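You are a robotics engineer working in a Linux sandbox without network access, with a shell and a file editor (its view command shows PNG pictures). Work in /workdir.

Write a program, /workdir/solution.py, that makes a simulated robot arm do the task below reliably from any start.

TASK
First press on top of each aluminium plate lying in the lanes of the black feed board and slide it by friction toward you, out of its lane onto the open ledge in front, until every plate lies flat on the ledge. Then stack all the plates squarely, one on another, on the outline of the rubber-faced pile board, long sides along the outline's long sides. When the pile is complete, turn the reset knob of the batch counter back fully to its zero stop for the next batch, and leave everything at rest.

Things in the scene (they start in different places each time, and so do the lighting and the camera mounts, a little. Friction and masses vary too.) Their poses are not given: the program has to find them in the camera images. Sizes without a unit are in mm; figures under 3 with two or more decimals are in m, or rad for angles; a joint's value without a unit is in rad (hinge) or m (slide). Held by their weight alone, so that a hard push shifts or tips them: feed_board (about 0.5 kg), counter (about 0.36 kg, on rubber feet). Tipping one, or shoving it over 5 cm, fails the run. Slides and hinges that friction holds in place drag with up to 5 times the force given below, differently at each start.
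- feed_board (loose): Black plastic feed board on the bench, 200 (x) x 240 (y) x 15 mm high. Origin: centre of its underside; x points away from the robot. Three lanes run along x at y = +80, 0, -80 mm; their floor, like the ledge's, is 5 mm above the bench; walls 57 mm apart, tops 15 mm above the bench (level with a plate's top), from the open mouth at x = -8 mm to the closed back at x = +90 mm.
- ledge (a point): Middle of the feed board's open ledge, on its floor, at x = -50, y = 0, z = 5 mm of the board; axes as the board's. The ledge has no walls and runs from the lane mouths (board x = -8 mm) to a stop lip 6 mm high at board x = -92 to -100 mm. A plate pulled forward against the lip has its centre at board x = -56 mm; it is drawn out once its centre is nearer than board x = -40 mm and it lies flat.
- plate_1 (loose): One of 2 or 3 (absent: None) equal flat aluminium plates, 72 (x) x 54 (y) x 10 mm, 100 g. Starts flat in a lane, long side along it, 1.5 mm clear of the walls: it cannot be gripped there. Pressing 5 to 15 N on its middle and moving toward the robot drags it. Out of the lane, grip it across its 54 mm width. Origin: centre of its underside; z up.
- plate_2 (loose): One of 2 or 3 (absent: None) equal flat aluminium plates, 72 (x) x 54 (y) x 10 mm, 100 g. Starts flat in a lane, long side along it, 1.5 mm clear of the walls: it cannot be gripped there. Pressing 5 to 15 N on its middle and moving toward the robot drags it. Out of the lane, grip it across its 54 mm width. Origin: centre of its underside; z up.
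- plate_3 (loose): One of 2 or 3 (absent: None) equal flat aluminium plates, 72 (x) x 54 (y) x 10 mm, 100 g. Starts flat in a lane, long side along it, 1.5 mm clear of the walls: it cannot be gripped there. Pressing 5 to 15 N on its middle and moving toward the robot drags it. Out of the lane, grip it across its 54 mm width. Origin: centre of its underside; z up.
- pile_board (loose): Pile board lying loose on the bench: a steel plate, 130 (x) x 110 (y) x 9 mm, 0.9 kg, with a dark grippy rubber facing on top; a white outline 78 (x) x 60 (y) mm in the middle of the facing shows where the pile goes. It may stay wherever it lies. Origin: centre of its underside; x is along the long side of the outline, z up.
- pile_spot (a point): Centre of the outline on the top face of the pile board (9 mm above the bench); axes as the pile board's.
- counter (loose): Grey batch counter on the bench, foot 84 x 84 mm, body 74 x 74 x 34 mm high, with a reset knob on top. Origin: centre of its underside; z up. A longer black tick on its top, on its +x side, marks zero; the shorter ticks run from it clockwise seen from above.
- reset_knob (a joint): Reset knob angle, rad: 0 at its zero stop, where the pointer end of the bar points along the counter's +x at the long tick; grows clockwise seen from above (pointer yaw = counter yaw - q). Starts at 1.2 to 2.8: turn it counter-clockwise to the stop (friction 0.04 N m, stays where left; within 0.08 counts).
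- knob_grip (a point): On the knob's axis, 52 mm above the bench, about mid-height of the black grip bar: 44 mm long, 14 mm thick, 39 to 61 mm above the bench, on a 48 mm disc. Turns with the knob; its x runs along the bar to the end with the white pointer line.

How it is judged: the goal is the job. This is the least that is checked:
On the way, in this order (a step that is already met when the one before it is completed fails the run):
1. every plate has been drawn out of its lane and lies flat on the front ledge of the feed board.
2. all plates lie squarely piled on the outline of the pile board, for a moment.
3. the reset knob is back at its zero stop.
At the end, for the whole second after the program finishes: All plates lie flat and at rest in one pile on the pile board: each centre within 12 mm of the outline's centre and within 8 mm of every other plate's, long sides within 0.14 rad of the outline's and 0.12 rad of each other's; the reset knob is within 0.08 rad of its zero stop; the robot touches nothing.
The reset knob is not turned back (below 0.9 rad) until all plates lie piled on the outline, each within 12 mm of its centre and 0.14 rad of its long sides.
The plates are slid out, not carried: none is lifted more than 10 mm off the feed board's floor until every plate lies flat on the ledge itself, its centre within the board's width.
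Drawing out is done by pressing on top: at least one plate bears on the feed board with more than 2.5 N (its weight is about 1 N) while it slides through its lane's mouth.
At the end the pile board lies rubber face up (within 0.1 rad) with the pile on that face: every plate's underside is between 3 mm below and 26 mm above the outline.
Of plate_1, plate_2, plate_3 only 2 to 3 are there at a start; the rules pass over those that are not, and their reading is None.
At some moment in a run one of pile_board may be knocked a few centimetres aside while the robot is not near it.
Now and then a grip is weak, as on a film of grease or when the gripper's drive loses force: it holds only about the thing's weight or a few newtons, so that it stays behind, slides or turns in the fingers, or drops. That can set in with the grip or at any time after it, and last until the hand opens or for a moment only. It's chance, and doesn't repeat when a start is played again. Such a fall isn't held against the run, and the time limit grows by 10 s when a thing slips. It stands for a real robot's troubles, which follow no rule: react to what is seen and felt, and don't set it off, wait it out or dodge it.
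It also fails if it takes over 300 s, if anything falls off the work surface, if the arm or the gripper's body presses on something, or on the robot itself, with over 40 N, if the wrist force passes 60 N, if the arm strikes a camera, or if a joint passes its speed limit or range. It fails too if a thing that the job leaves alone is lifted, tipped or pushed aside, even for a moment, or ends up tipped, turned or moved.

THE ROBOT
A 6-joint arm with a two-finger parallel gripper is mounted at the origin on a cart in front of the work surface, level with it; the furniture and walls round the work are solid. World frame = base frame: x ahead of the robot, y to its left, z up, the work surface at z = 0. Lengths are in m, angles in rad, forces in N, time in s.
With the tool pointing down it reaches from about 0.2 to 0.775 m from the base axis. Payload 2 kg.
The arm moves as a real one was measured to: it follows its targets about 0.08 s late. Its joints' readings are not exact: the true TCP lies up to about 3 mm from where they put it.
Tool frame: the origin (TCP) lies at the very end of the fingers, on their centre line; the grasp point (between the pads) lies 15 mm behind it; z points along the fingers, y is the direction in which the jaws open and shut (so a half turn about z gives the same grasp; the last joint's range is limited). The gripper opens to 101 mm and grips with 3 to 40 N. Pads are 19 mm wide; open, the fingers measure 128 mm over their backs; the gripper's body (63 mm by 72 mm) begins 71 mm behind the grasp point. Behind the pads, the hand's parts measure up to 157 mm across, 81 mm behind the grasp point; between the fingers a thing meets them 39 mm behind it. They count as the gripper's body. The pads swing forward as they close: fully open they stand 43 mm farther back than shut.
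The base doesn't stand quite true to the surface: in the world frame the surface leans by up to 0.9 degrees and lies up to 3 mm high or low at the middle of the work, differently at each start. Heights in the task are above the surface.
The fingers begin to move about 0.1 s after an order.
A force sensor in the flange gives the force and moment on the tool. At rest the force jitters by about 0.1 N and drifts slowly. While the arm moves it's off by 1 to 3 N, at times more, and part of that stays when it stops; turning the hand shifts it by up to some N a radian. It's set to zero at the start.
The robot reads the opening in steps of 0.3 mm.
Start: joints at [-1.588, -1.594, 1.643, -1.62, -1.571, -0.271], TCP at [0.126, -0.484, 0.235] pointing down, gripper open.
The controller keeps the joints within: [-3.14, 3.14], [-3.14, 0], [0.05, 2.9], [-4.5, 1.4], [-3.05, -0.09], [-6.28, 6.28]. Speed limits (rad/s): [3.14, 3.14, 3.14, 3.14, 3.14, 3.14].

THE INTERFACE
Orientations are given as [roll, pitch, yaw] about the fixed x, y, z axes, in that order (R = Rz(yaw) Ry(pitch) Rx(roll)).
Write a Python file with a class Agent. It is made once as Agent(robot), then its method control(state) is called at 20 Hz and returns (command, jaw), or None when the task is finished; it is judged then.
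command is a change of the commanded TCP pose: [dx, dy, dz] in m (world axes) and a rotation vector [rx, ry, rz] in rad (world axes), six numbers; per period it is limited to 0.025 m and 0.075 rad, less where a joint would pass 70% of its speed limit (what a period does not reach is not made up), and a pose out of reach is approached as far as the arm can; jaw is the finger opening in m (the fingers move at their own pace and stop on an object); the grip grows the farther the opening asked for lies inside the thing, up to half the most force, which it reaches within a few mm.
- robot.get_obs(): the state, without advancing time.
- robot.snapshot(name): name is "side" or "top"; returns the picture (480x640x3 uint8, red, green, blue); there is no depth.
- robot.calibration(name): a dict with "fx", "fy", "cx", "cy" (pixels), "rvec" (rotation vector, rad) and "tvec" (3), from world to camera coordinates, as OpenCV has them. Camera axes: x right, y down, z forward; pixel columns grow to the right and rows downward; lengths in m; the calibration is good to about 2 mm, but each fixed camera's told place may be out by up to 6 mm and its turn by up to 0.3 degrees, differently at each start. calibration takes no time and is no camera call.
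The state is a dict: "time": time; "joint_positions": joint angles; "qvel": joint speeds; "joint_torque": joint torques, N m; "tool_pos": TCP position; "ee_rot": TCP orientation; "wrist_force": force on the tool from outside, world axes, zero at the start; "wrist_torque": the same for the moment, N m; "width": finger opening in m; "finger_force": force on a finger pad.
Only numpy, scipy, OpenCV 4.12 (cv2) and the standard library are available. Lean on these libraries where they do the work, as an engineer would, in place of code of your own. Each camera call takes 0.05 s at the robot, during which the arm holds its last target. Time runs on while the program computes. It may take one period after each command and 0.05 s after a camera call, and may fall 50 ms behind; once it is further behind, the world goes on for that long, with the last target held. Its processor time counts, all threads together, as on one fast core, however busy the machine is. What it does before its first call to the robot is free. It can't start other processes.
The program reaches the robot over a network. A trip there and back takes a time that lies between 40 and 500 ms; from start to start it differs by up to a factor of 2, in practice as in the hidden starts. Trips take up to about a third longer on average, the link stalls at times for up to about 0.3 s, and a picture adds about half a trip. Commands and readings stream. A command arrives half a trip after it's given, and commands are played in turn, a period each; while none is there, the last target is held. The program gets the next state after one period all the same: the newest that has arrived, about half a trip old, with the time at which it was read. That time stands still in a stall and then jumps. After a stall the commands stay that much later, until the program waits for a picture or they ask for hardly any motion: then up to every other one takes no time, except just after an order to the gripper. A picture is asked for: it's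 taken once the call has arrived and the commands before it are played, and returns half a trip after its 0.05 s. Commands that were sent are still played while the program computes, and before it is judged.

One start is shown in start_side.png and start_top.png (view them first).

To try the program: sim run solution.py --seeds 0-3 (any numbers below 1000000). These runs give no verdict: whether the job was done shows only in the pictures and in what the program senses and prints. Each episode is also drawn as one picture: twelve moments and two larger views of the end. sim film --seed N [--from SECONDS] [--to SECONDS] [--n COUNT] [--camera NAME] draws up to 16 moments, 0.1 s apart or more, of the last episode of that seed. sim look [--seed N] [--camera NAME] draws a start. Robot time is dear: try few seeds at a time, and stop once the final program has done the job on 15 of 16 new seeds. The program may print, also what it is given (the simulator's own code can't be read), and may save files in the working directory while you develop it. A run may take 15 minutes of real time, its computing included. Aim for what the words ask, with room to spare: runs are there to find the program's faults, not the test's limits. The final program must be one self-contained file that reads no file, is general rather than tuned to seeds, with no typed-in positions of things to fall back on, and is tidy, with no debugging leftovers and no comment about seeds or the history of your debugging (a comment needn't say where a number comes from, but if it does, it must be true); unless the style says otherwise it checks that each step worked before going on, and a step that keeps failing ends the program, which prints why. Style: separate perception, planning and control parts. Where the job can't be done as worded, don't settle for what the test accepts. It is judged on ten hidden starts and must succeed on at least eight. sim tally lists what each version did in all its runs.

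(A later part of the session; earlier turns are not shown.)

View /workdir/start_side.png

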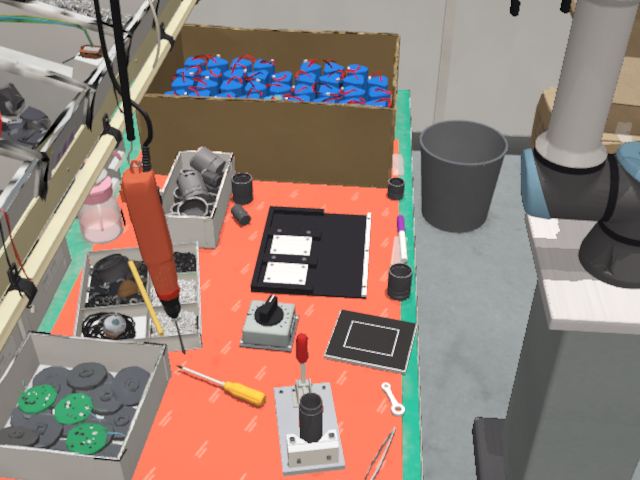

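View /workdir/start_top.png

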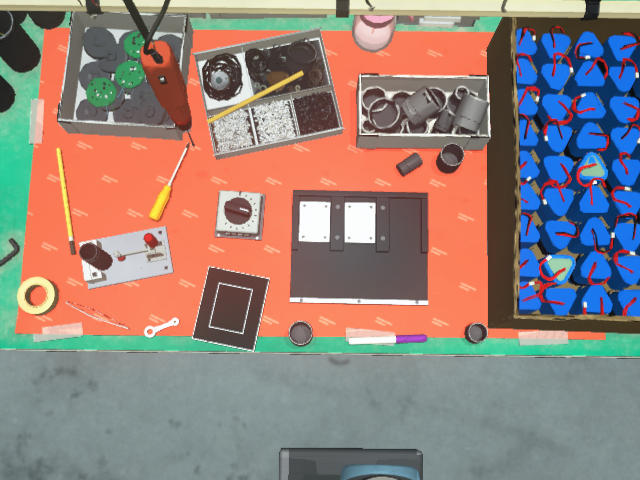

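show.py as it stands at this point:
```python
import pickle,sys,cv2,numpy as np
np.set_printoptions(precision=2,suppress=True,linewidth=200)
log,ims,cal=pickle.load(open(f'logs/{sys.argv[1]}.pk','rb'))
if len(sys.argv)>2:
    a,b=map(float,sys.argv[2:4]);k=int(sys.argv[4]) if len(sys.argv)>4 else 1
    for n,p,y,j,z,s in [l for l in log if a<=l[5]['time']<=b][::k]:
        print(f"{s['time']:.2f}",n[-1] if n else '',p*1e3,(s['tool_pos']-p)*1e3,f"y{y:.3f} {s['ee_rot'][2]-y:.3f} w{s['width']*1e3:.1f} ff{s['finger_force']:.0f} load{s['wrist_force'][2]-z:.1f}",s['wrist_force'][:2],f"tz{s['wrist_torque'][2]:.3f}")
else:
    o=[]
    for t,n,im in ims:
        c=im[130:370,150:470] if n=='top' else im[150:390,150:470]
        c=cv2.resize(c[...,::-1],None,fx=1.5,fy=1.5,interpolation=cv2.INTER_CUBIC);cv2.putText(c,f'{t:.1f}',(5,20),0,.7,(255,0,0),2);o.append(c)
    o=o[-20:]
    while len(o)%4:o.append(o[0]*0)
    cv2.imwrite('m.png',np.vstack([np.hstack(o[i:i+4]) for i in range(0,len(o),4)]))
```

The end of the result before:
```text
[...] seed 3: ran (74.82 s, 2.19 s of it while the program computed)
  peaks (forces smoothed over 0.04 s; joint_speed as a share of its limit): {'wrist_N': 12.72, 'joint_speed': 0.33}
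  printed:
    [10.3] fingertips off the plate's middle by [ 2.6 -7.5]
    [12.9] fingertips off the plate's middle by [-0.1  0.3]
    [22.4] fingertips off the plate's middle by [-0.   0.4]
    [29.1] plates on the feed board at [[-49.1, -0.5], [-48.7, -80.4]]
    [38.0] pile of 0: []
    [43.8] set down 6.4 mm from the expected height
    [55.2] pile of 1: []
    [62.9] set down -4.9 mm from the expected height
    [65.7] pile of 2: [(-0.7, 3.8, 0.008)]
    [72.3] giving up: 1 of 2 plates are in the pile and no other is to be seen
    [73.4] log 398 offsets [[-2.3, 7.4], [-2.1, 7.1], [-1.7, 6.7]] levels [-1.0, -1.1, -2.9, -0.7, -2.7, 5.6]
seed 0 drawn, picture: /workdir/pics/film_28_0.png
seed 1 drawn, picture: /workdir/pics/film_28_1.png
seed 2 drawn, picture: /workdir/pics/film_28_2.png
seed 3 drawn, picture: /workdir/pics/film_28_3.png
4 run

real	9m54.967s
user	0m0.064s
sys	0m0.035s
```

```bash
cd /workdir; python3 show.py 398; python3 show.py 398 34 46 5; echo; python3 show.py 4427 91.5 102 3;echo; python3 show.py 71308 65 73 3
```

View /workdir/m.png

```text
34.01 feel_down [486.94 -17.24  -5.14] [-0.01 -0.    0.9 ] y0.032 -0.000 w67.0 ff0 load-0.2 [-1.52  0.11] tz-0.000
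34.23 feel_down [486.94 -17.24  -5.81] [-0.  -0.   0.9] y0.032 -0.000 w67.0 ff0 load0.3 [-1.2   0.27] tz0.006
34.50 feel_down [486.94 -17.24  -6.59] [-0.02  0.01  0.9 ] y0.032 0.000 w67.0 ff0 load0.1 [-1.38  0.16] tz0.012
34.73 feel_down [486.94 -17.24  -7.23] [-0.01  0.01  0.9 ] y0.032 -0.000 w67.0 ff0 load-0.3 [-1.33  0.11] tz-0.016
35.00 feel_down [486.94 -17.24  -8.01] [-0.01 -0.    0.9 ] y0.032 -0.000 w67.0 ff0 load0.0 [-1.03  0.14] tz-0.018
35.25 feel_down [486.94 -17.24  -8.72] [-0.01  0.    0.9 ] y0.032 0.000 w67.0 ff0 load-0.1 [-1.6   0.07] tz-0.011
35.50 feel_down [486.94 -17.24  -9.43] [-0.01 -0.    0.9 ] y0.032 -0.000 w67.0 ff0 load0.3 [-1.84 -0.27] tz-0.006
35.75 feel_down [486.94 -17.24 -10.12] [-0.01  0.    0.9 ] y0.032 0.000 w67.0 ff0 load0.3 [-0.91 -0.68] tz-0.022
35.98 feel_down [486.94 -17.24 -10.69] [-0.01  0.01  0.74] y0.032 0.000 w67.0 ff0 load0.3 [-1.42  0.  ] tz0.004
36.25 glide [486.94 -17.24  -5.6 ] [-0.02  0.01 -5.05] y0.032 -0.000 w67.0 ff0 load0.1 [-1.58  0.14] tz0.002
36.49 set_jaw [486.94 -17.24  -4.66] [-0.14  0.04 -3.66] y0.032 -0.000 w67.0 ff0 load0.0 [-1.87 -0.77] tz0.007
36.75 set_jaw [486.94 -17.24  -4.66] [ 0.06 -0.05  0.06] y0.032 -0.000 w53.7 ff8 load12.7 [-4.28  0.92] tz-0.005
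36.98 set_jaw [486.94 -17.24  -4.66] [ 0.23 -0.08  0.28] y0.032 0.000 w53.4 ff19 load4.6 [-2.21 -0.25] tz-0.016
37.25 glide [486.94 -17.24  19.98] [  0.23  -0.08 -24.36] y0.032 0.000 w53.4 ff19 load4.5 [-2.26 -0.07] tz-0.018
37.48 glide [486.94 -17.24  59.91] [ -0.33   0.09 -52.16] y0.032 -0.000 w53.1 ff21 load-1.8 [-0.23 -0.88] tz-0.008
37.74 wait [486.94 -17.24  70.  ] [  0.08  -0.02 -19.72] y0.032 0.000 w53.1 ff21 load-1.0 [-0.53 -0.15] tz0.004
38.00 glide [486.94 -16.46  70.  ] [ 0.11 -0.8  -0.04] y0.032 -0.000 w52.5 ff28 load-1.4 [-1.88  0.09] tz-0.017
38.88 glide [487.19   7.77  70.  ] [ -0.32 -24.52  -0.07] y0.048 -0.016 w52.5 ff28 load-1.1 [-1.91 -0.91] tz-0.019
39.12 glide [488.93  55.58  70.  ] [ -1.88 -54.69  -0.09] y0.080 -0.037 w52.5 ff28 load-0.9 [-0.93 -0.67] tz0.013
39.38 glide [494.73 112.35  70.  ] [ -6.27 -67.41  -0.06] y0.120 -0.048 w52.5 ff28 load-0.4 [-2.4 -0. ] tz-0.013
39.63 glide [518.9  167.11  70.  ] [-25.85 -64.42  -0.03] y0.161 -0.048 w52.5 ff28 load-1.2 [-1.65  0.4 ] tz-0.017
39.88 glide [551.18 210.15  70.  ] [-37.2  -51.87   0.06] y0.195 -0.041 w52.5 ff28 load-1.4 [-3.22  0.22] tz-0.013
40.12 glide [572.83 233.53  70.  ] [-28.53 -31.6   -0.04] y0.215 -0.026 w52.5 ff28 load-1.4 [-2.98 -1.08] tz0.000
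40.38 glide [575.1  235.83  59.19] [-5.39 -5.43 10.67] y0.217 -0.004 w52.5 ff28 load-1.4 [-1.92  0.01] tz0.003
40.62 glide [575.1  235.83  21.59] [ 0.16  0.07 43.38] y0.217 0.000 w52.5 ff28 load0.3 [-2.32 -0.05] tz0.005
40.88 settle [575.1  235.83  10.78] [-0.07 -0.01 17.97] y0.217 0.000 w52.5 ff28 load-0.4 [-2.3   0.05] tz-0.003
41.10 wait [575.1  235.83  10.78] [-0.36 -0.07 -0.03] y0.217 -0.000 w52.5 ff28 load-1.0 [-1.84 -0.13] tz0.012
41.38 feel_down [575.1  235.83  10.18] [-0.08 -0.01  0.5 ] y0.217 0.000 w52.5 ff28 load-0.2 [-1.63  0.06] tz-0.009
41.63 feel_down [575.1  235.83   9.48] [-0.06 -0.01  0.9 ] y0.217 0.000 w52.5 ff28 load0.1 [-1.9   0.23] tz-0.002
41.89 feel_down [575.1  235.83   8.67] [-0.07 -0.01  0.9 ] y0.217 0.000 w52.5 ff28 load0.5 [-1.73 -0.38] tz0.002
42.13 feel_down [575.1  235.83   7.79] [-0.09 -0.01  0.9 ] y0.217 0.000 w52.5 ff28 load0.5 [-1.6  -0.47] tz-0.005
42.38 feel_down [575.1  235.83   7.07] [-0.08 -0.    0.9 ] y0.217 0.000 w52.5 ff28 load2.4 [-3.18 -0.47] tz-0.008
42.63 wait [575.1  235.83   6.8 ] [-0.01  0.01  0.78] y0.217 0.000 w52.5 ff29 load8.9 [-5.93 -0.9 ] tz-0.036
42.88 wait [575.1  235.83   6.8 ] [0.15 0.04 0.72] y0.217 0.000 w52.5 ff29 load12.1 [-6.99 -1.26] tz-0.034
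43.13 wait [575.1  235.83   7.08] [0.15 0.04 0.44] y0.217 0.000 w52.5 ff29 load12.0 [-7.08 -1.44] tz-0.009
43.38 wait [575.1  235.83   7.21] [0.13 0.04 0.37] y0.217 0.000 w52.5 ff29 load8.4 [-5.27 -0.79] tz-0.020
43.62 wait [575.1  235.83   7.21] [0.12 0.03 0.4 ] y0.217 0.000 w52.5 ff29 load6.5 [-4.32 -0.7 ] tz-0.012
43.88 set_jaw [575.1  235.83   7.21] [0.12 0.04 0.4 ] y0.217 0.000 w52.5 ff29 load6.5 [-4.51 -0.38] tz-0.015
44.12 set_jaw [575.1  235.83   7.21] [0.08 0.03 0.22] y0.217 0.000 w57.7 ff0 load0.6 [-1.77  0.05] tz0.009
44.38 glide [575.1  235.83  23.64] [ -0.01   0.   -16.43] y0.217 0.000 w67.0 ff0 load0.5 [-1.56  0.27] tz0.007
44.63 glide [575.1  235.83  63.57] [ -0.29  -0.06 -47.25] y0.217 -0.000 w67.0 ff0 load-0.5 [-0.67 -0.13] tz0.008
44.89 glide [575.1  235.83  81.11] [  0.08   0.02 -25.34] y0.217 0.000 w67.0 ff0 load0.3 [-1.42 -0.61] tz0.001
45.13 glide [575.1  235.83  98.89] [  0.22   0.06 -19.05] y0.217 0.000 w67.0 ff0 load-0.4 [-1.11 -0.22] tz-0.006
45.38 glide [561.36 223.61 100.  ] [13.78 12.23 -4.85] y0.206 0.011 w67.0 ff0 load0.9 [-0.99 -0.27] tz-0.012
45.62 glide [514.35 181.79 100.  ] [53.9  47.93 -0.06] y0.167 0.044 w67.0 ff0 load0.8 [-0.61  0.86] tz-0.009
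45.88 glide [449.4  124.01 100.  ] [77.89 69.12  0.03] y0.114 0.064 w67.0 ff0 load2.3 [-1.86 -0.57] tz0.009

91.53 feel_down [633.44 253.    42.5 ] [-0.02  0.01  0.9 ] y-2.854 -0.000 w36.1 ff0 load0.5 [ 4.56 -6.43] tz0.056
91.65 feel_down [633.44 253.    42.01] [-0.03  0.01  0.9 ] y-2.854 -0.000 w36.1 ff0 load0.7 [ 4.63 -6.55] tz0.049
91.82 feel_down [633.44 253.    41.54] [-0.03  0.    0.9 ] y-2.854 -0.000 w36.1 ff0 load0.8 [ 4.73 -6.63] tz0.038
91.96 feel_down [633.44 253.    41.21] [0.04 0.03 0.9 ] y-2.854 0.000 w36.1 ff2 load3.8 [ 3.07 -6.93] tz0.065
92.41 glide [633.44 253.    46.82] [ 0.11  0.07 -4.88] y-2.854 0.000 w36.1 ff4 load8.6 [ 0.95 -7.3 ] tz0.076
92.67 settle [633.44 253.    47.86] [ 0.11  0.06 -5.93] y-2.854 0.000 w36.1 ff4 load8.6 [ 0.95 -7.4 ] tz0.064
92.82 settle [633.44 253.    47.86] [-0.05  0.01 -5.34] y-2.854 0.000 w36.1 ff0 load-0.7 [ 5.22 -5.97] tz0.049
92.97 settle [633.44 253.    47.86] [ 0.07  0.02 -0.52] y-2.854 -0.000 w36.1 ff0 load0.4 [ 4.37 -6.67] tz0.041
93.12 wait [633.44 253.    47.86] [0.   0.01 0.04] y-2.854 -0.000 w36.1 ff0 load-0.5 [ 4.43 -6.65] tz0.053
93.27 set_jaw [633.44 253.    47.86] [-0.03  0.01  0.  ] y-2.854 -0.000 w36.1 ff0 load0.2 [ 4.9  -6.65] tz0.066
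93.41 set_jaw [633.44 253.    47.86] [-0.03  0.01  0.  ] y-2.854 -0.000 w36.1 ff0 load-0.2 [ 4.66 -6.58] tz0.045
93.57 set_jaw [633.44 253.    47.86] [-0.03  0.01  0.  ] y-2.854 -0.000 w23.6 ff0 load-0.1 [ 4.94 -6.63] tz0.046
93.72 set_jaw [633.44 253.    47.86] [ 0.54 -0.48  0.64] y-2.854 -0.000 w13.3 ff17 load5.9 [  4.99 -10.48] tz-0.000
93.87 set_jaw [633.44 253.    47.86] [ 0.53 -0.49  0.63] y-2.854 -0.000 w13.3 ff17 load5.6 [  5.   -10.24] tz0.006
94.02 turn_to_stop [633.44 253.    47.84] [ 0.54 -0.49  0.66] y-2.826 -0.028 w13.3 ff17 load5.7 [  5.31 -10.51] tz0.011
94.16 turn_to_stop [633.44 253.    47.8 ] [ 0.54 -0.49  0.69] y-2.754 -0.099 w13.3 ff17 load5.7 [  5.04 -10.36] tz-0.009
94.32 turn_to_stop [633.44 253.    47.78] [ 0.54 -0.45  0.71] y-2.646 -0.166 w13.3 ff17 load6.3 [ 5.29 -9.12] tz-0.133
94.47 turn_to_stop [633.44 253.    47.75] [ 0.51 -0.38  0.72] y-2.526 -0.206 w13.3 ff18 load6.4 [ 5.06 -8.06] tz-0.131
94.62 turn_to_stop [633.44 253.    47.73] [ 0.48 -0.28  0.74] y-2.406 -0.207 w13.3 ff18 load6.7 [ 4.94 -7.75] tz-0.131
94.78 turn_to_stop [633.44 253.    47.71] [ 0.42 -0.18  0.76] y-2.286 -0.207 w13.3 ff18 load6.7 [ 3.89 -6.09] tz-0.149
94.92 turn_to_stop [633.44 253.    47.69] [ 0.36 -0.1   0.77] y-2.166 -0.214 w13.3 ff18 load7.8 [ 3.17 -5.77] tz-0.180
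95.07 turn_to_stop [633.44 253.    47.68] [ 0.29 -0.01  0.77] y-2.046 -0.214 w13.3 ff18 load8.0 [ 0.99 -4.69] tz-0.165
95.22 turn_to_stop [633.44 253.    47.67] [0.21 0.06 0.77] y-1.926 -0.214 w13.3 ff18 load8.4 [ 0.73 -2.27] tz-0.185
95.37 turn_to_stop [633.44 253.    47.68] [0.12 0.13 0.77] y-1.806 -0.214 w13.3 ff18 load9.0 [-0.77 -2.54] tz-0.175
95.52 turn_to_stop [633.44 253.    47.68] [0.03 0.19 0.76] y-1.686 -0.214 w13.3 ff18 load10.3 [-2.76 -1.03] tz-0.185
95.67 turn_to_stop [633.44 253.    47.69] [-0.07  0.23  0.74] y-1.566 -0.213 w13.3 ff18 load10.0 [-4.39 -1.48] tz-0.186
95.83 turn_to_stop [633.44 253.    47.7 ] [0.03 0.25 0.75] y-1.446 -0.207 w13.3 ff18 load9.6 [-3.84 -0.5 ] tz-0.200
95.97 turn_to_stop [633.44 253.    47.7 ] [0.04 0.25 0.74] y-1.326 -0.213 w13.3 ff18 load9.5 [-3.97  0.67] tz-0.180
96.12 turn_to_stop [633.44 253.    47.7 ] [0.06 0.25 0.75] y-1.206 -0.213 w13.3 ff18 load9.1 [-4.17  0.85] tz-0.187
96.28 turn_to_stop [633.44 253.    47.7 ] [0.09 0.23 0.76] y-1.086 -0.207 w13.3 ff18 load9.1 [-3.57  0.43] tz-0.195
96.40 turn_to_stop [633.44 253.    47.7 ] [0.1  0.2  0.75] y-0.966 -0.227 w13.3 ff18 load8.5 [-4.68  0.75] tz-0.176
96.57 turn_to_stop [633.44 253.    47.7 ] [0.12 0.15 0.75] y-0.846 -0.214 w13.3 ff18 load8.9 [-5.88  0.41] tz-0.179
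96.72 turn_to_stop [633.44 253.    47.7 ] [0.15 0.09 0.76] y-0.726 -0.207 w13.3 ff18 load9.8 [-6.25 -0.27] tz-0.168
96.88 turn_to_stop [633.44 253.    47.7 ] [0.18 0.03 0.76] y-0.606 -0.207 w13.3 ff18 load9.1 [-6.66 -0.84] tz-0.178
97.01 turn_to_stop [633.44 253.    47.69] [ 0.21 -0.03  0.77] y-0.486 -0.220 w13.3 ff18 load8.8 [-7.16 -1.76] tz-0.174
97.17 turn_to_stop [633.44 253.    47.69] [ 0.25 -0.1   0.77] y-0.370 -0.203 w13.3 ff18 load8.9 [-7.69 -2.51] tz-0.175
97.33 turn_to_stop [633.44 253.    47.69] [ 0.3  -0.15  0.77] y-0.310 -0.143 w13.3 ff18 load9.2 [-8.12 -2.73] tz-0.160
97.47 turn_to_stop [633.44 253.    47.69] [ 0.32 -0.19  0.77] y-0.265 -0.098 w13.3 ff18 load8.6 [-7.54 -3.34] tz-0.154
97.62 turn_to_stop [633.44 253.    47.68] [ 0.35 -0.22  0.78] y-0.234 -0.067 w13.3 ff18 load8.4 [-7.76 -4.39] tz-0.144
97.77 turn_to_stop [633.44 253.    47.67] [ 0.37 -0.24  0.78] y-0.212 -0.046 w13.3 ff18 load8.1 [-7.91 -4.96] tz-0.131
97.92 turn_to_stop [633.44 253.    47.67] [ 0.38 -0.25  0.79] y-0.198 -0.031 w13.3 ff18 load8.2 [-7.91 -4.61] tz-0.137
98.07 turn_to_stop [633.44 253.    47.66] [ 0.38 -0.26  0.79] y-0.180 -0.030 w13.3 ff18 load8.2 [-7.6  -4.72] tz-0.139
98.22 turn_to_stop [633.44 253.    47.65] [ 0.39 -0.27  0.8 ] y-0.162 -0.030 w13.3 ff18 load8.6 [-7.63 -4.69] tz-0.139
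98.36 turn_to_stop [633.44 253.    47.65] [ 0.39 -0.27  0.8 ] y-0.148 -0.030 w13.3 ff18 load9.0 [-8.12 -4.76] tz-0.128
98.51 turn_to_stop [633.44 253.    47.65] [ 0.4  -0.29  0.81] y-0.132 -0.030 w13.3 ff18 load8.3 [-7.91 -4.86] tz-0.137
98.67 turn_to_stop [633.44 253.    47.64] [ 0.41 -0.29  0.81] y-0.114 -0.030 w13.3 ff18 load8.9 [-8.1  -5.15] tz-0.129
98.82 turn_to_stop [633.44 253.    47.64] [ 0.42 -0.3   0.81] y-0.097 -0.030 w13.3 ff18 load8.5 [-8.34 -5.3 ] tz-0.125
98.97 turn_to_stop [633.44 253.    47.64] [ 0.41 -0.3   0.81] y-0.080 -0.030 w13.3 ff18 load8.3 [-8.53 -5.77] tz-0.140
99.12 turn_to_stop [633.44 253.    47.64] [ 0.42 -0.3   0.81] y-0.063 -0.030 w13.3 ff18 load9.1 [-7.79 -5.63] tz-0.134
99.28 turn_to_stop [633.44 253.    47.64] [ 0.43 -0.31  0.82] y-0.046 -0.030 w13.3 ff18 load8.8 [-8.39 -6.34] tz-0.122
99.42 turn_to_stop [633.44 253.    47.63] [ 0.44 -0.31  0.81] y-0.029 -0.030 w13.3 ff18 load8.7 [-7.91 -6.06] tz-0.120
99.57 turn_to_stop [633.44 253.    47.62] [ 0.45 -0.32  0.82] y-0.014 -0.030 w13.3 ff18 load8.4 [-7.74 -6.34] tz-0.128
99.72 turn_to_stop [633.44 253.    47.62] [ 0.45 -0.33  0.83] y0.005 -0.030 w13.3 ff18 load8.6 [-7.77 -6.54] tz-0.122
99.86 turn_to_stop [633.44 253.    47.62] [ 0.47 -0.34  0.83] y0.019 -0.030 w13.3 ff18 load8.8 [-7.87 -6.22] tz-0.131
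100.02 turn_to_stop [633.44 253.    47.61] [ 0.49 -0.29  0.83] y0.037 -0.030 w13.3 ff18 load8.2 [-7.55 -5.65] tz-0.162
100.17 turn_to_stop [633.44 253.    47.6 ] [ 0.54 -0.12  0.86] y0.054 -0.030 w13.3 ff18 load7.1 [-7.12 -4.61] tz-0.200
100.33 turn_to_stop [633.44 253.    47.58] [ 0.55 -0.02  0.88] y0.071 -0.030 w13.3 ff18 load7.2 [-6.67 -4.44] tz-0.215
100.47 turn_to_stop [633.44 253.    47.56] [0.55 0.02 0.89] y0.087 -0.030 w13.3 ff18 load7.4 [-6.7  -3.82] tz-0.205
100.62 turn_to_stop [633.44 253.    47.55] [0.56 0.05 0.89] y0.103 -0.030 w13.3 ff18 load8.1 [-7.   -3.66] tz-0.215
100.77 turn_to_stop [633.44 253.    47.54] [0.56 0.07 0.9 ] y0.120 -0.030 w13.3 ff18 load8.1 [-7.09 -3.98] tz-0.226
100.92 turn_to_stop [633.44 253.    47.53] [0.56 0.08 0.92] y0.137 -0.030 w13.3 ff18 load7.7 [-7.06 -3.98] tz-0.226
101.07 set_jaw [633.44 253.    47.53] [0.57 0.09 0.92] y0.142 -0.017 w13.3 ff18 load8.0 [-6.54 -4.1 ] tz-0.242
101.22 set_jaw [633.44 253.    47.53] [0.57 0.09 0.91] y0.142 -0.003 w13.3 ff18 load8.3 [-6.63 -4.24] tz-0.228
101.38 set_jaw [633.44 253.    47.53] [-0.02 -0.01  0.08] y0.142 -0.000 w26.7 ff0 load0.6 [-6.18 -4.07] tz0.055
101.51 glide [633.44 253.    51.62] [-0.02  0.   -4.09] y0.142 -0.000 w36.1 ff0 load0.8 [-6.48 -3.79] tz0.053
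101.67 glide [633.44 253.    66.46] [ -0.1   -0.01 -18.82] y0.142 -0.000 w36.1 ff0 load0.4 [-5.88 -3.79] tz0.063
101.82 glide [633.44 253.    78.89] [ -0.22  -0.04 -24.38] y0.142 -0.000 w36.1 ff0 load-0.2 [-6.97 -4.17] tz0.070
101.97 glide [633.44 253.    83.97] [  0.01   0.01 -14.26] y0.142 -0.000 w36.1 ff0 load1.3 [-6.54 -3.64] tz0.038

65.04 glide [447.81 237.02  42.98] [ 0.16  0.05 -5.02] y-1.505 0.000 w36.1 ff6 load13.6 [-5.15 -1.83] tz0.016
65.19 settle [447.81 237.02  44.02] [-0.06 -0.01 -5.24] y-1.505 0.000 w36.1 ff0 load-0.5 [-0.35 -0.71] tz0.006
65.34 settle [447.81 237.02  44.02] [ 0.1   0.03 -0.42] y-1.505 0.000 w36.1 ff0 load-0.2 [-0.05  0.04] tz0.009
65.50 wait [447.81 237.02  44.02] [0.01 0.01 0.03] y-1.505 -0.000 w36.1 ff0 load-0.5 [-0.47 -0.25] tz-0.014
65.64 set_jaw [447.81 237.02  44.02] [-0.02 -0.    0.01] y-1.505 -0.000 w36.1 ff0 load0.1 [-0.49  0.2 ] tz-0.019
65.78 set_jaw [447.81 237.02  44.02] [-0.02 -0.    0.  ] y-1.505 -0.000 w36.1 ff0 load-0.1 [-0.47 -0.12] tz0.005
65.93 set_jaw [447.81 237.02  44.02] [-0.02 -0.    0.  ] y-1.505 -0.000 w24.7 ff0 load-0.0 [-0.62 -0.1 ] tz-0.013
66.08 set_jaw [447.81 237.02  44.02] [-0.03  0.02  0.15] y-1.505 -0.000 w13.3 ff17 load3.9 [-2.38 -0.73] tz-0.079
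66.23 set_jaw [447.81 237.02  44.02] [-0.04  0.02  0.14] y-1.505 -0.000 w13.3 ff17 load3.9 [-2.32 -0.81] tz-0.099
66.39 feel_down [447.81 237.02  43.42] [-0.04  0.02  0.74] y-1.505 -0.000 w13.3 ff17 load3.8 [-2.23 -0.81] tz-0.091
66.54 turn_to_stop [447.81 237.02  43.23] [-0.03  0.02  0.9 ] y-1.477 -0.028 w13.3 ff17 load5.6 [-2.6  -0.63] tz-0.077
66.69 turn_to_stop [447.81 237.02  43.28] [0.08 0.06 0.66] y-1.405 -0.098 w13.3 ff19 load16.8 [-7.7  -2.22] tz-0.129
66.84 turn_to_stop [447.81 237.02  43.36] [0.02 0.06 0.58] y-1.297 -0.165 w13.3 ff19 load17.3 [-9.3  -2.38] tz-0.155
66.99 turn_to_stop [447.81 237.02  43.43] [0.08 0.09 0.55] y-1.177 -0.205 w13.3 ff19 load15.1 [-6.51 -1.64] tz-0.154
67.14 turn_to_stop [447.81 237.02  43.49] [0.07 0.08 0.51] y-1.057 -0.213 w13.3 ff19 load14.4 [-5.57 -0.71] tz-0.139
67.29 turn_to_stop [447.81 237.02  43.53] [0.07 0.06 0.48] y-0.937 -0.214 w13.3 ff18 load13.3 [-5.32 -0.79] tz-0.144
67.42 turn_to_stop [447.81 237.02  43.56] [0.08 0.02 0.47] y-0.817 -0.227 w13.3 ff18 load12.2 [-4.26 -1.52] tz-0.112
67.59 turn_to_stop [447.81 237.02  43.58] [ 0.1  -0.02  0.45] y-0.697 -0.214 w13.3 ff18 load10.4 [-3.63 -0.01] tz-0.104
67.75 turn_to_stop [447.81 237.02  43.59] [ 0.14 -0.07  0.45] y-0.577 -0.207 w13.3 ff18 load10.3 [-2.28 -0.84] tz-0.116
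67.89 turn_to_stop [447.81 237.02  43.61] [ 0.19 -0.11  0.45] y-0.457 -0.214 w13.3 ff18 load10.1 [-1.5  -0.38] tz-0.113
68.04 turn_to_stop [447.81 237.02  43.61] [ 0.24 -0.13  0.45] y-0.337 -0.214 w13.3 ff18 load8.8 [-0.24  0.31] tz-0.075
68.19 turn_to_stop [447.81 237.02  43.61] [ 0.3  -0.14  0.46] y-0.217 -0.214 w13.3 ff18 load8.5 [0.54 1.2 ] tz-0.073
68.34 turn_to_stop [447.81 237.02  43.59] [ 0.34 -0.14  0.47] y-0.122 -0.189 w13.3 ff17 load7.5 [1.07 1.66] tz-0.068
68.48 turn_to_stop [447.81 237.02  43.57] [ 0.37 -0.12  0.49] y-0.066 -0.132 w13.3 ff17 load6.8 [1.45 2.32] tz-0.064
68.64 turn_to_stop [447.81 237.02  43.56] [ 0.4  -0.12  0.5 ] y-0.022 -0.088 w13.3 ff17 load7.7 [1.02 2.6 ] tz-0.057
68.79 turn_to_stop [447.81 237.02  43.55] [ 0.42 -0.13  0.51] y0.007 -0.060 w13.3 ff17 load7.8 [0.49 2.32] tz-0.046
68.94 turn_to_stop [447.81 237.02  43.54] [ 0.43 -0.13  0.52] y0.025 -0.041 w13.3 ff17 load7.3 [0.74 2.54] tz-0.055
69.09 turn_to_stop [447.81 237.02  43.53] [ 0.44 -0.14  0.52] y0.041 -0.030 w13.3 ff18 load8.1 [1.08 2.18] tz-0.046
69.24 turn_to_stop [447.81 237.02  43.52] [ 0.44 -0.15  0.53] y0.058 -0.030 w13.3 ff18 load8.3 [0.79 2.82] tz-0.042
69.39 turn_to_stop [447.81 237.02  43.51] [ 0.46 -0.14  0.54] y0.075 -0.030 w13.3 ff18 load8.3 [0.42 1.85] tz-0.057
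69.54 turn_to_stop [447.81 237.02  43.5 ] [ 0.46 -0.14  0.53] y0.091 -0.030 w13.3 ff18 load8.3 [0.51 3.09] tz-0.049
69.69 turn_to_stop [447.81 237.02  43.5 ] [ 0.47 -0.15  0.54] y0.108 -0.030 w13.3 ff18 load8.3 [0.97 2.64] tz-0.039
69.84 turn_to_stop [447.81 237.02  43.49] [ 0.48 -0.15  0.55] y0.124 -0.030 w13.3 ff18 load8.0 [0.71 2.98] tz-0.045
69.98 turn_to_stop [447.81 237.02  43.48] [ 0.48 -0.15  0.56] y0.140 -0.030 w13.3 ff18 load8.9 [0.95 3.22] tz-0.035
70.15 turn_to_stop [447.81 237.02  43.47] [ 0.5  -0.15  0.56] y0.159 -0.030 w13.3 ff18 load8.3 [1.25 2.72] tz-0.046
70.29 turn_to_stop [447.81 237.02  43.47] [ 0.51 -0.15  0.57] y0.174 -0.030 w13.3 ff18 load8.7 [1.18 3.05] tz-0.039
70.44 turn_to_stop [447.81 237.02  43.46] [ 0.52 -0.15  0.57] y0.191 -0.030 w13.3 ff18 load7.9 [0.85 3.16] tz-0.031
70.60 turn_to_stop [447.81 237.02  43.46] [ 0.53 -0.15  0.58] y0.207 -0.030 w13.3 ff18 load8.0 [1.04 3.05] tz-0.034
70.74 turn_to_stop [447.81 237.02  43.45] [ 0.53 -0.15  0.58] y0.224 -0.030 w13.3 ff18 load7.9 [1.08 3.23] tz-0.034
70.88 turn_to_stop [447.81 237.02  43.44] [ 0.55 -0.15  0.59] y0.238 -0.030 w13.3 ff18 load7.7 [1.39 3.17] tz-0.035
71.03 turn_to_stop [447.81 237.02  43.43] [ 0.56 -0.13  0.6 ] y0.256 -0.030 w13.3 ff18 load8.1 [1.47 3.99] tz-0.042
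71.19 turn_to_stop [447.81 237.02  43.42] [0.57 0.06 0.62] y0.273 -0.030 w13.3 ff18 load7.5 [1.45 4.86] tz-0.083
71.33 turn_to_stop [447.81 237.02  43.4 ] [0.56 0.12 0.63] y0.289 -0.030 w13.3 ff18 load7.6 [1.21 5.47] tz-0.122
71.49 turn_to_stop [447.81 237.02  43.39] [0.55 0.13 0.63] y0.307 -0.030 w13.3 ff18 load7.8 [1.08 5.98] tz-0.119
71.64 turn_to_stop [447.81 237.02  43.39] [0.55 0.13 0.64] y0.323 -0.030 w13.3 ff18 load8.4 [1.87 5.98] tz-0.122
71.79 turn_to_stop [447.81 237.02  43.38] [0.55 0.14 0.63] y0.340 -0.030 w13.3 ff18 load8.6 [1.48 5.85] tz-0.125
71.94 turn_to_stop [447.81 237.02  43.38] [0.57 0.16 0.64] y0.356 -0.030 w13.3 ff18 load8.4 [1.89 6.31] tz-0.099
72.07 turn_to_stop [447.81 237.02  43.37] [0.58 0.19 0.65] y0.370 -0.030 w13.3 ff18 load8.3 [1.53 6.33] tz-0.118
72.24 set_jaw [447.81 237.02  43.37] [0.58 0.2  0.65] y0.370 -0.011 w13.3 ff18 load8.6 [0.98 6.26] tz-0.097
72.38 set_jaw [447.81 237.02  43.37] [0.58 0.2  0.64] y0.370 -0.001 w13.3 ff18 load8.5 [0.88 6.59] tz-0.111
72.54 set_jaw [447.81 237.02  43.37] [-0.01 -0.    0.03] y0.370 -0.000 w29.8 ff0 load0.7 [0.45 6.32] tz0.105
72.69 glide [447.81 237.02  47.99] [-0.02 -0.   -4.62] y0.370 -0.000 w36.1 ff0 load0.9 [0.7 6.2] tz0.097
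72.84 glide [447.81 237.02  64.72] [ -0.06  -0.01 -21.32] y0.370 -0.000 w36.1 ff0 load0.5 [0.55 6.59] tz0.103
72.99 glide [447.81 237.02  78.74] [ -0.25  -0.07 -28.96] y0.370 -0.000 w36.1 ff0 load-0.7 [0.89 5.56] tz0.083
```

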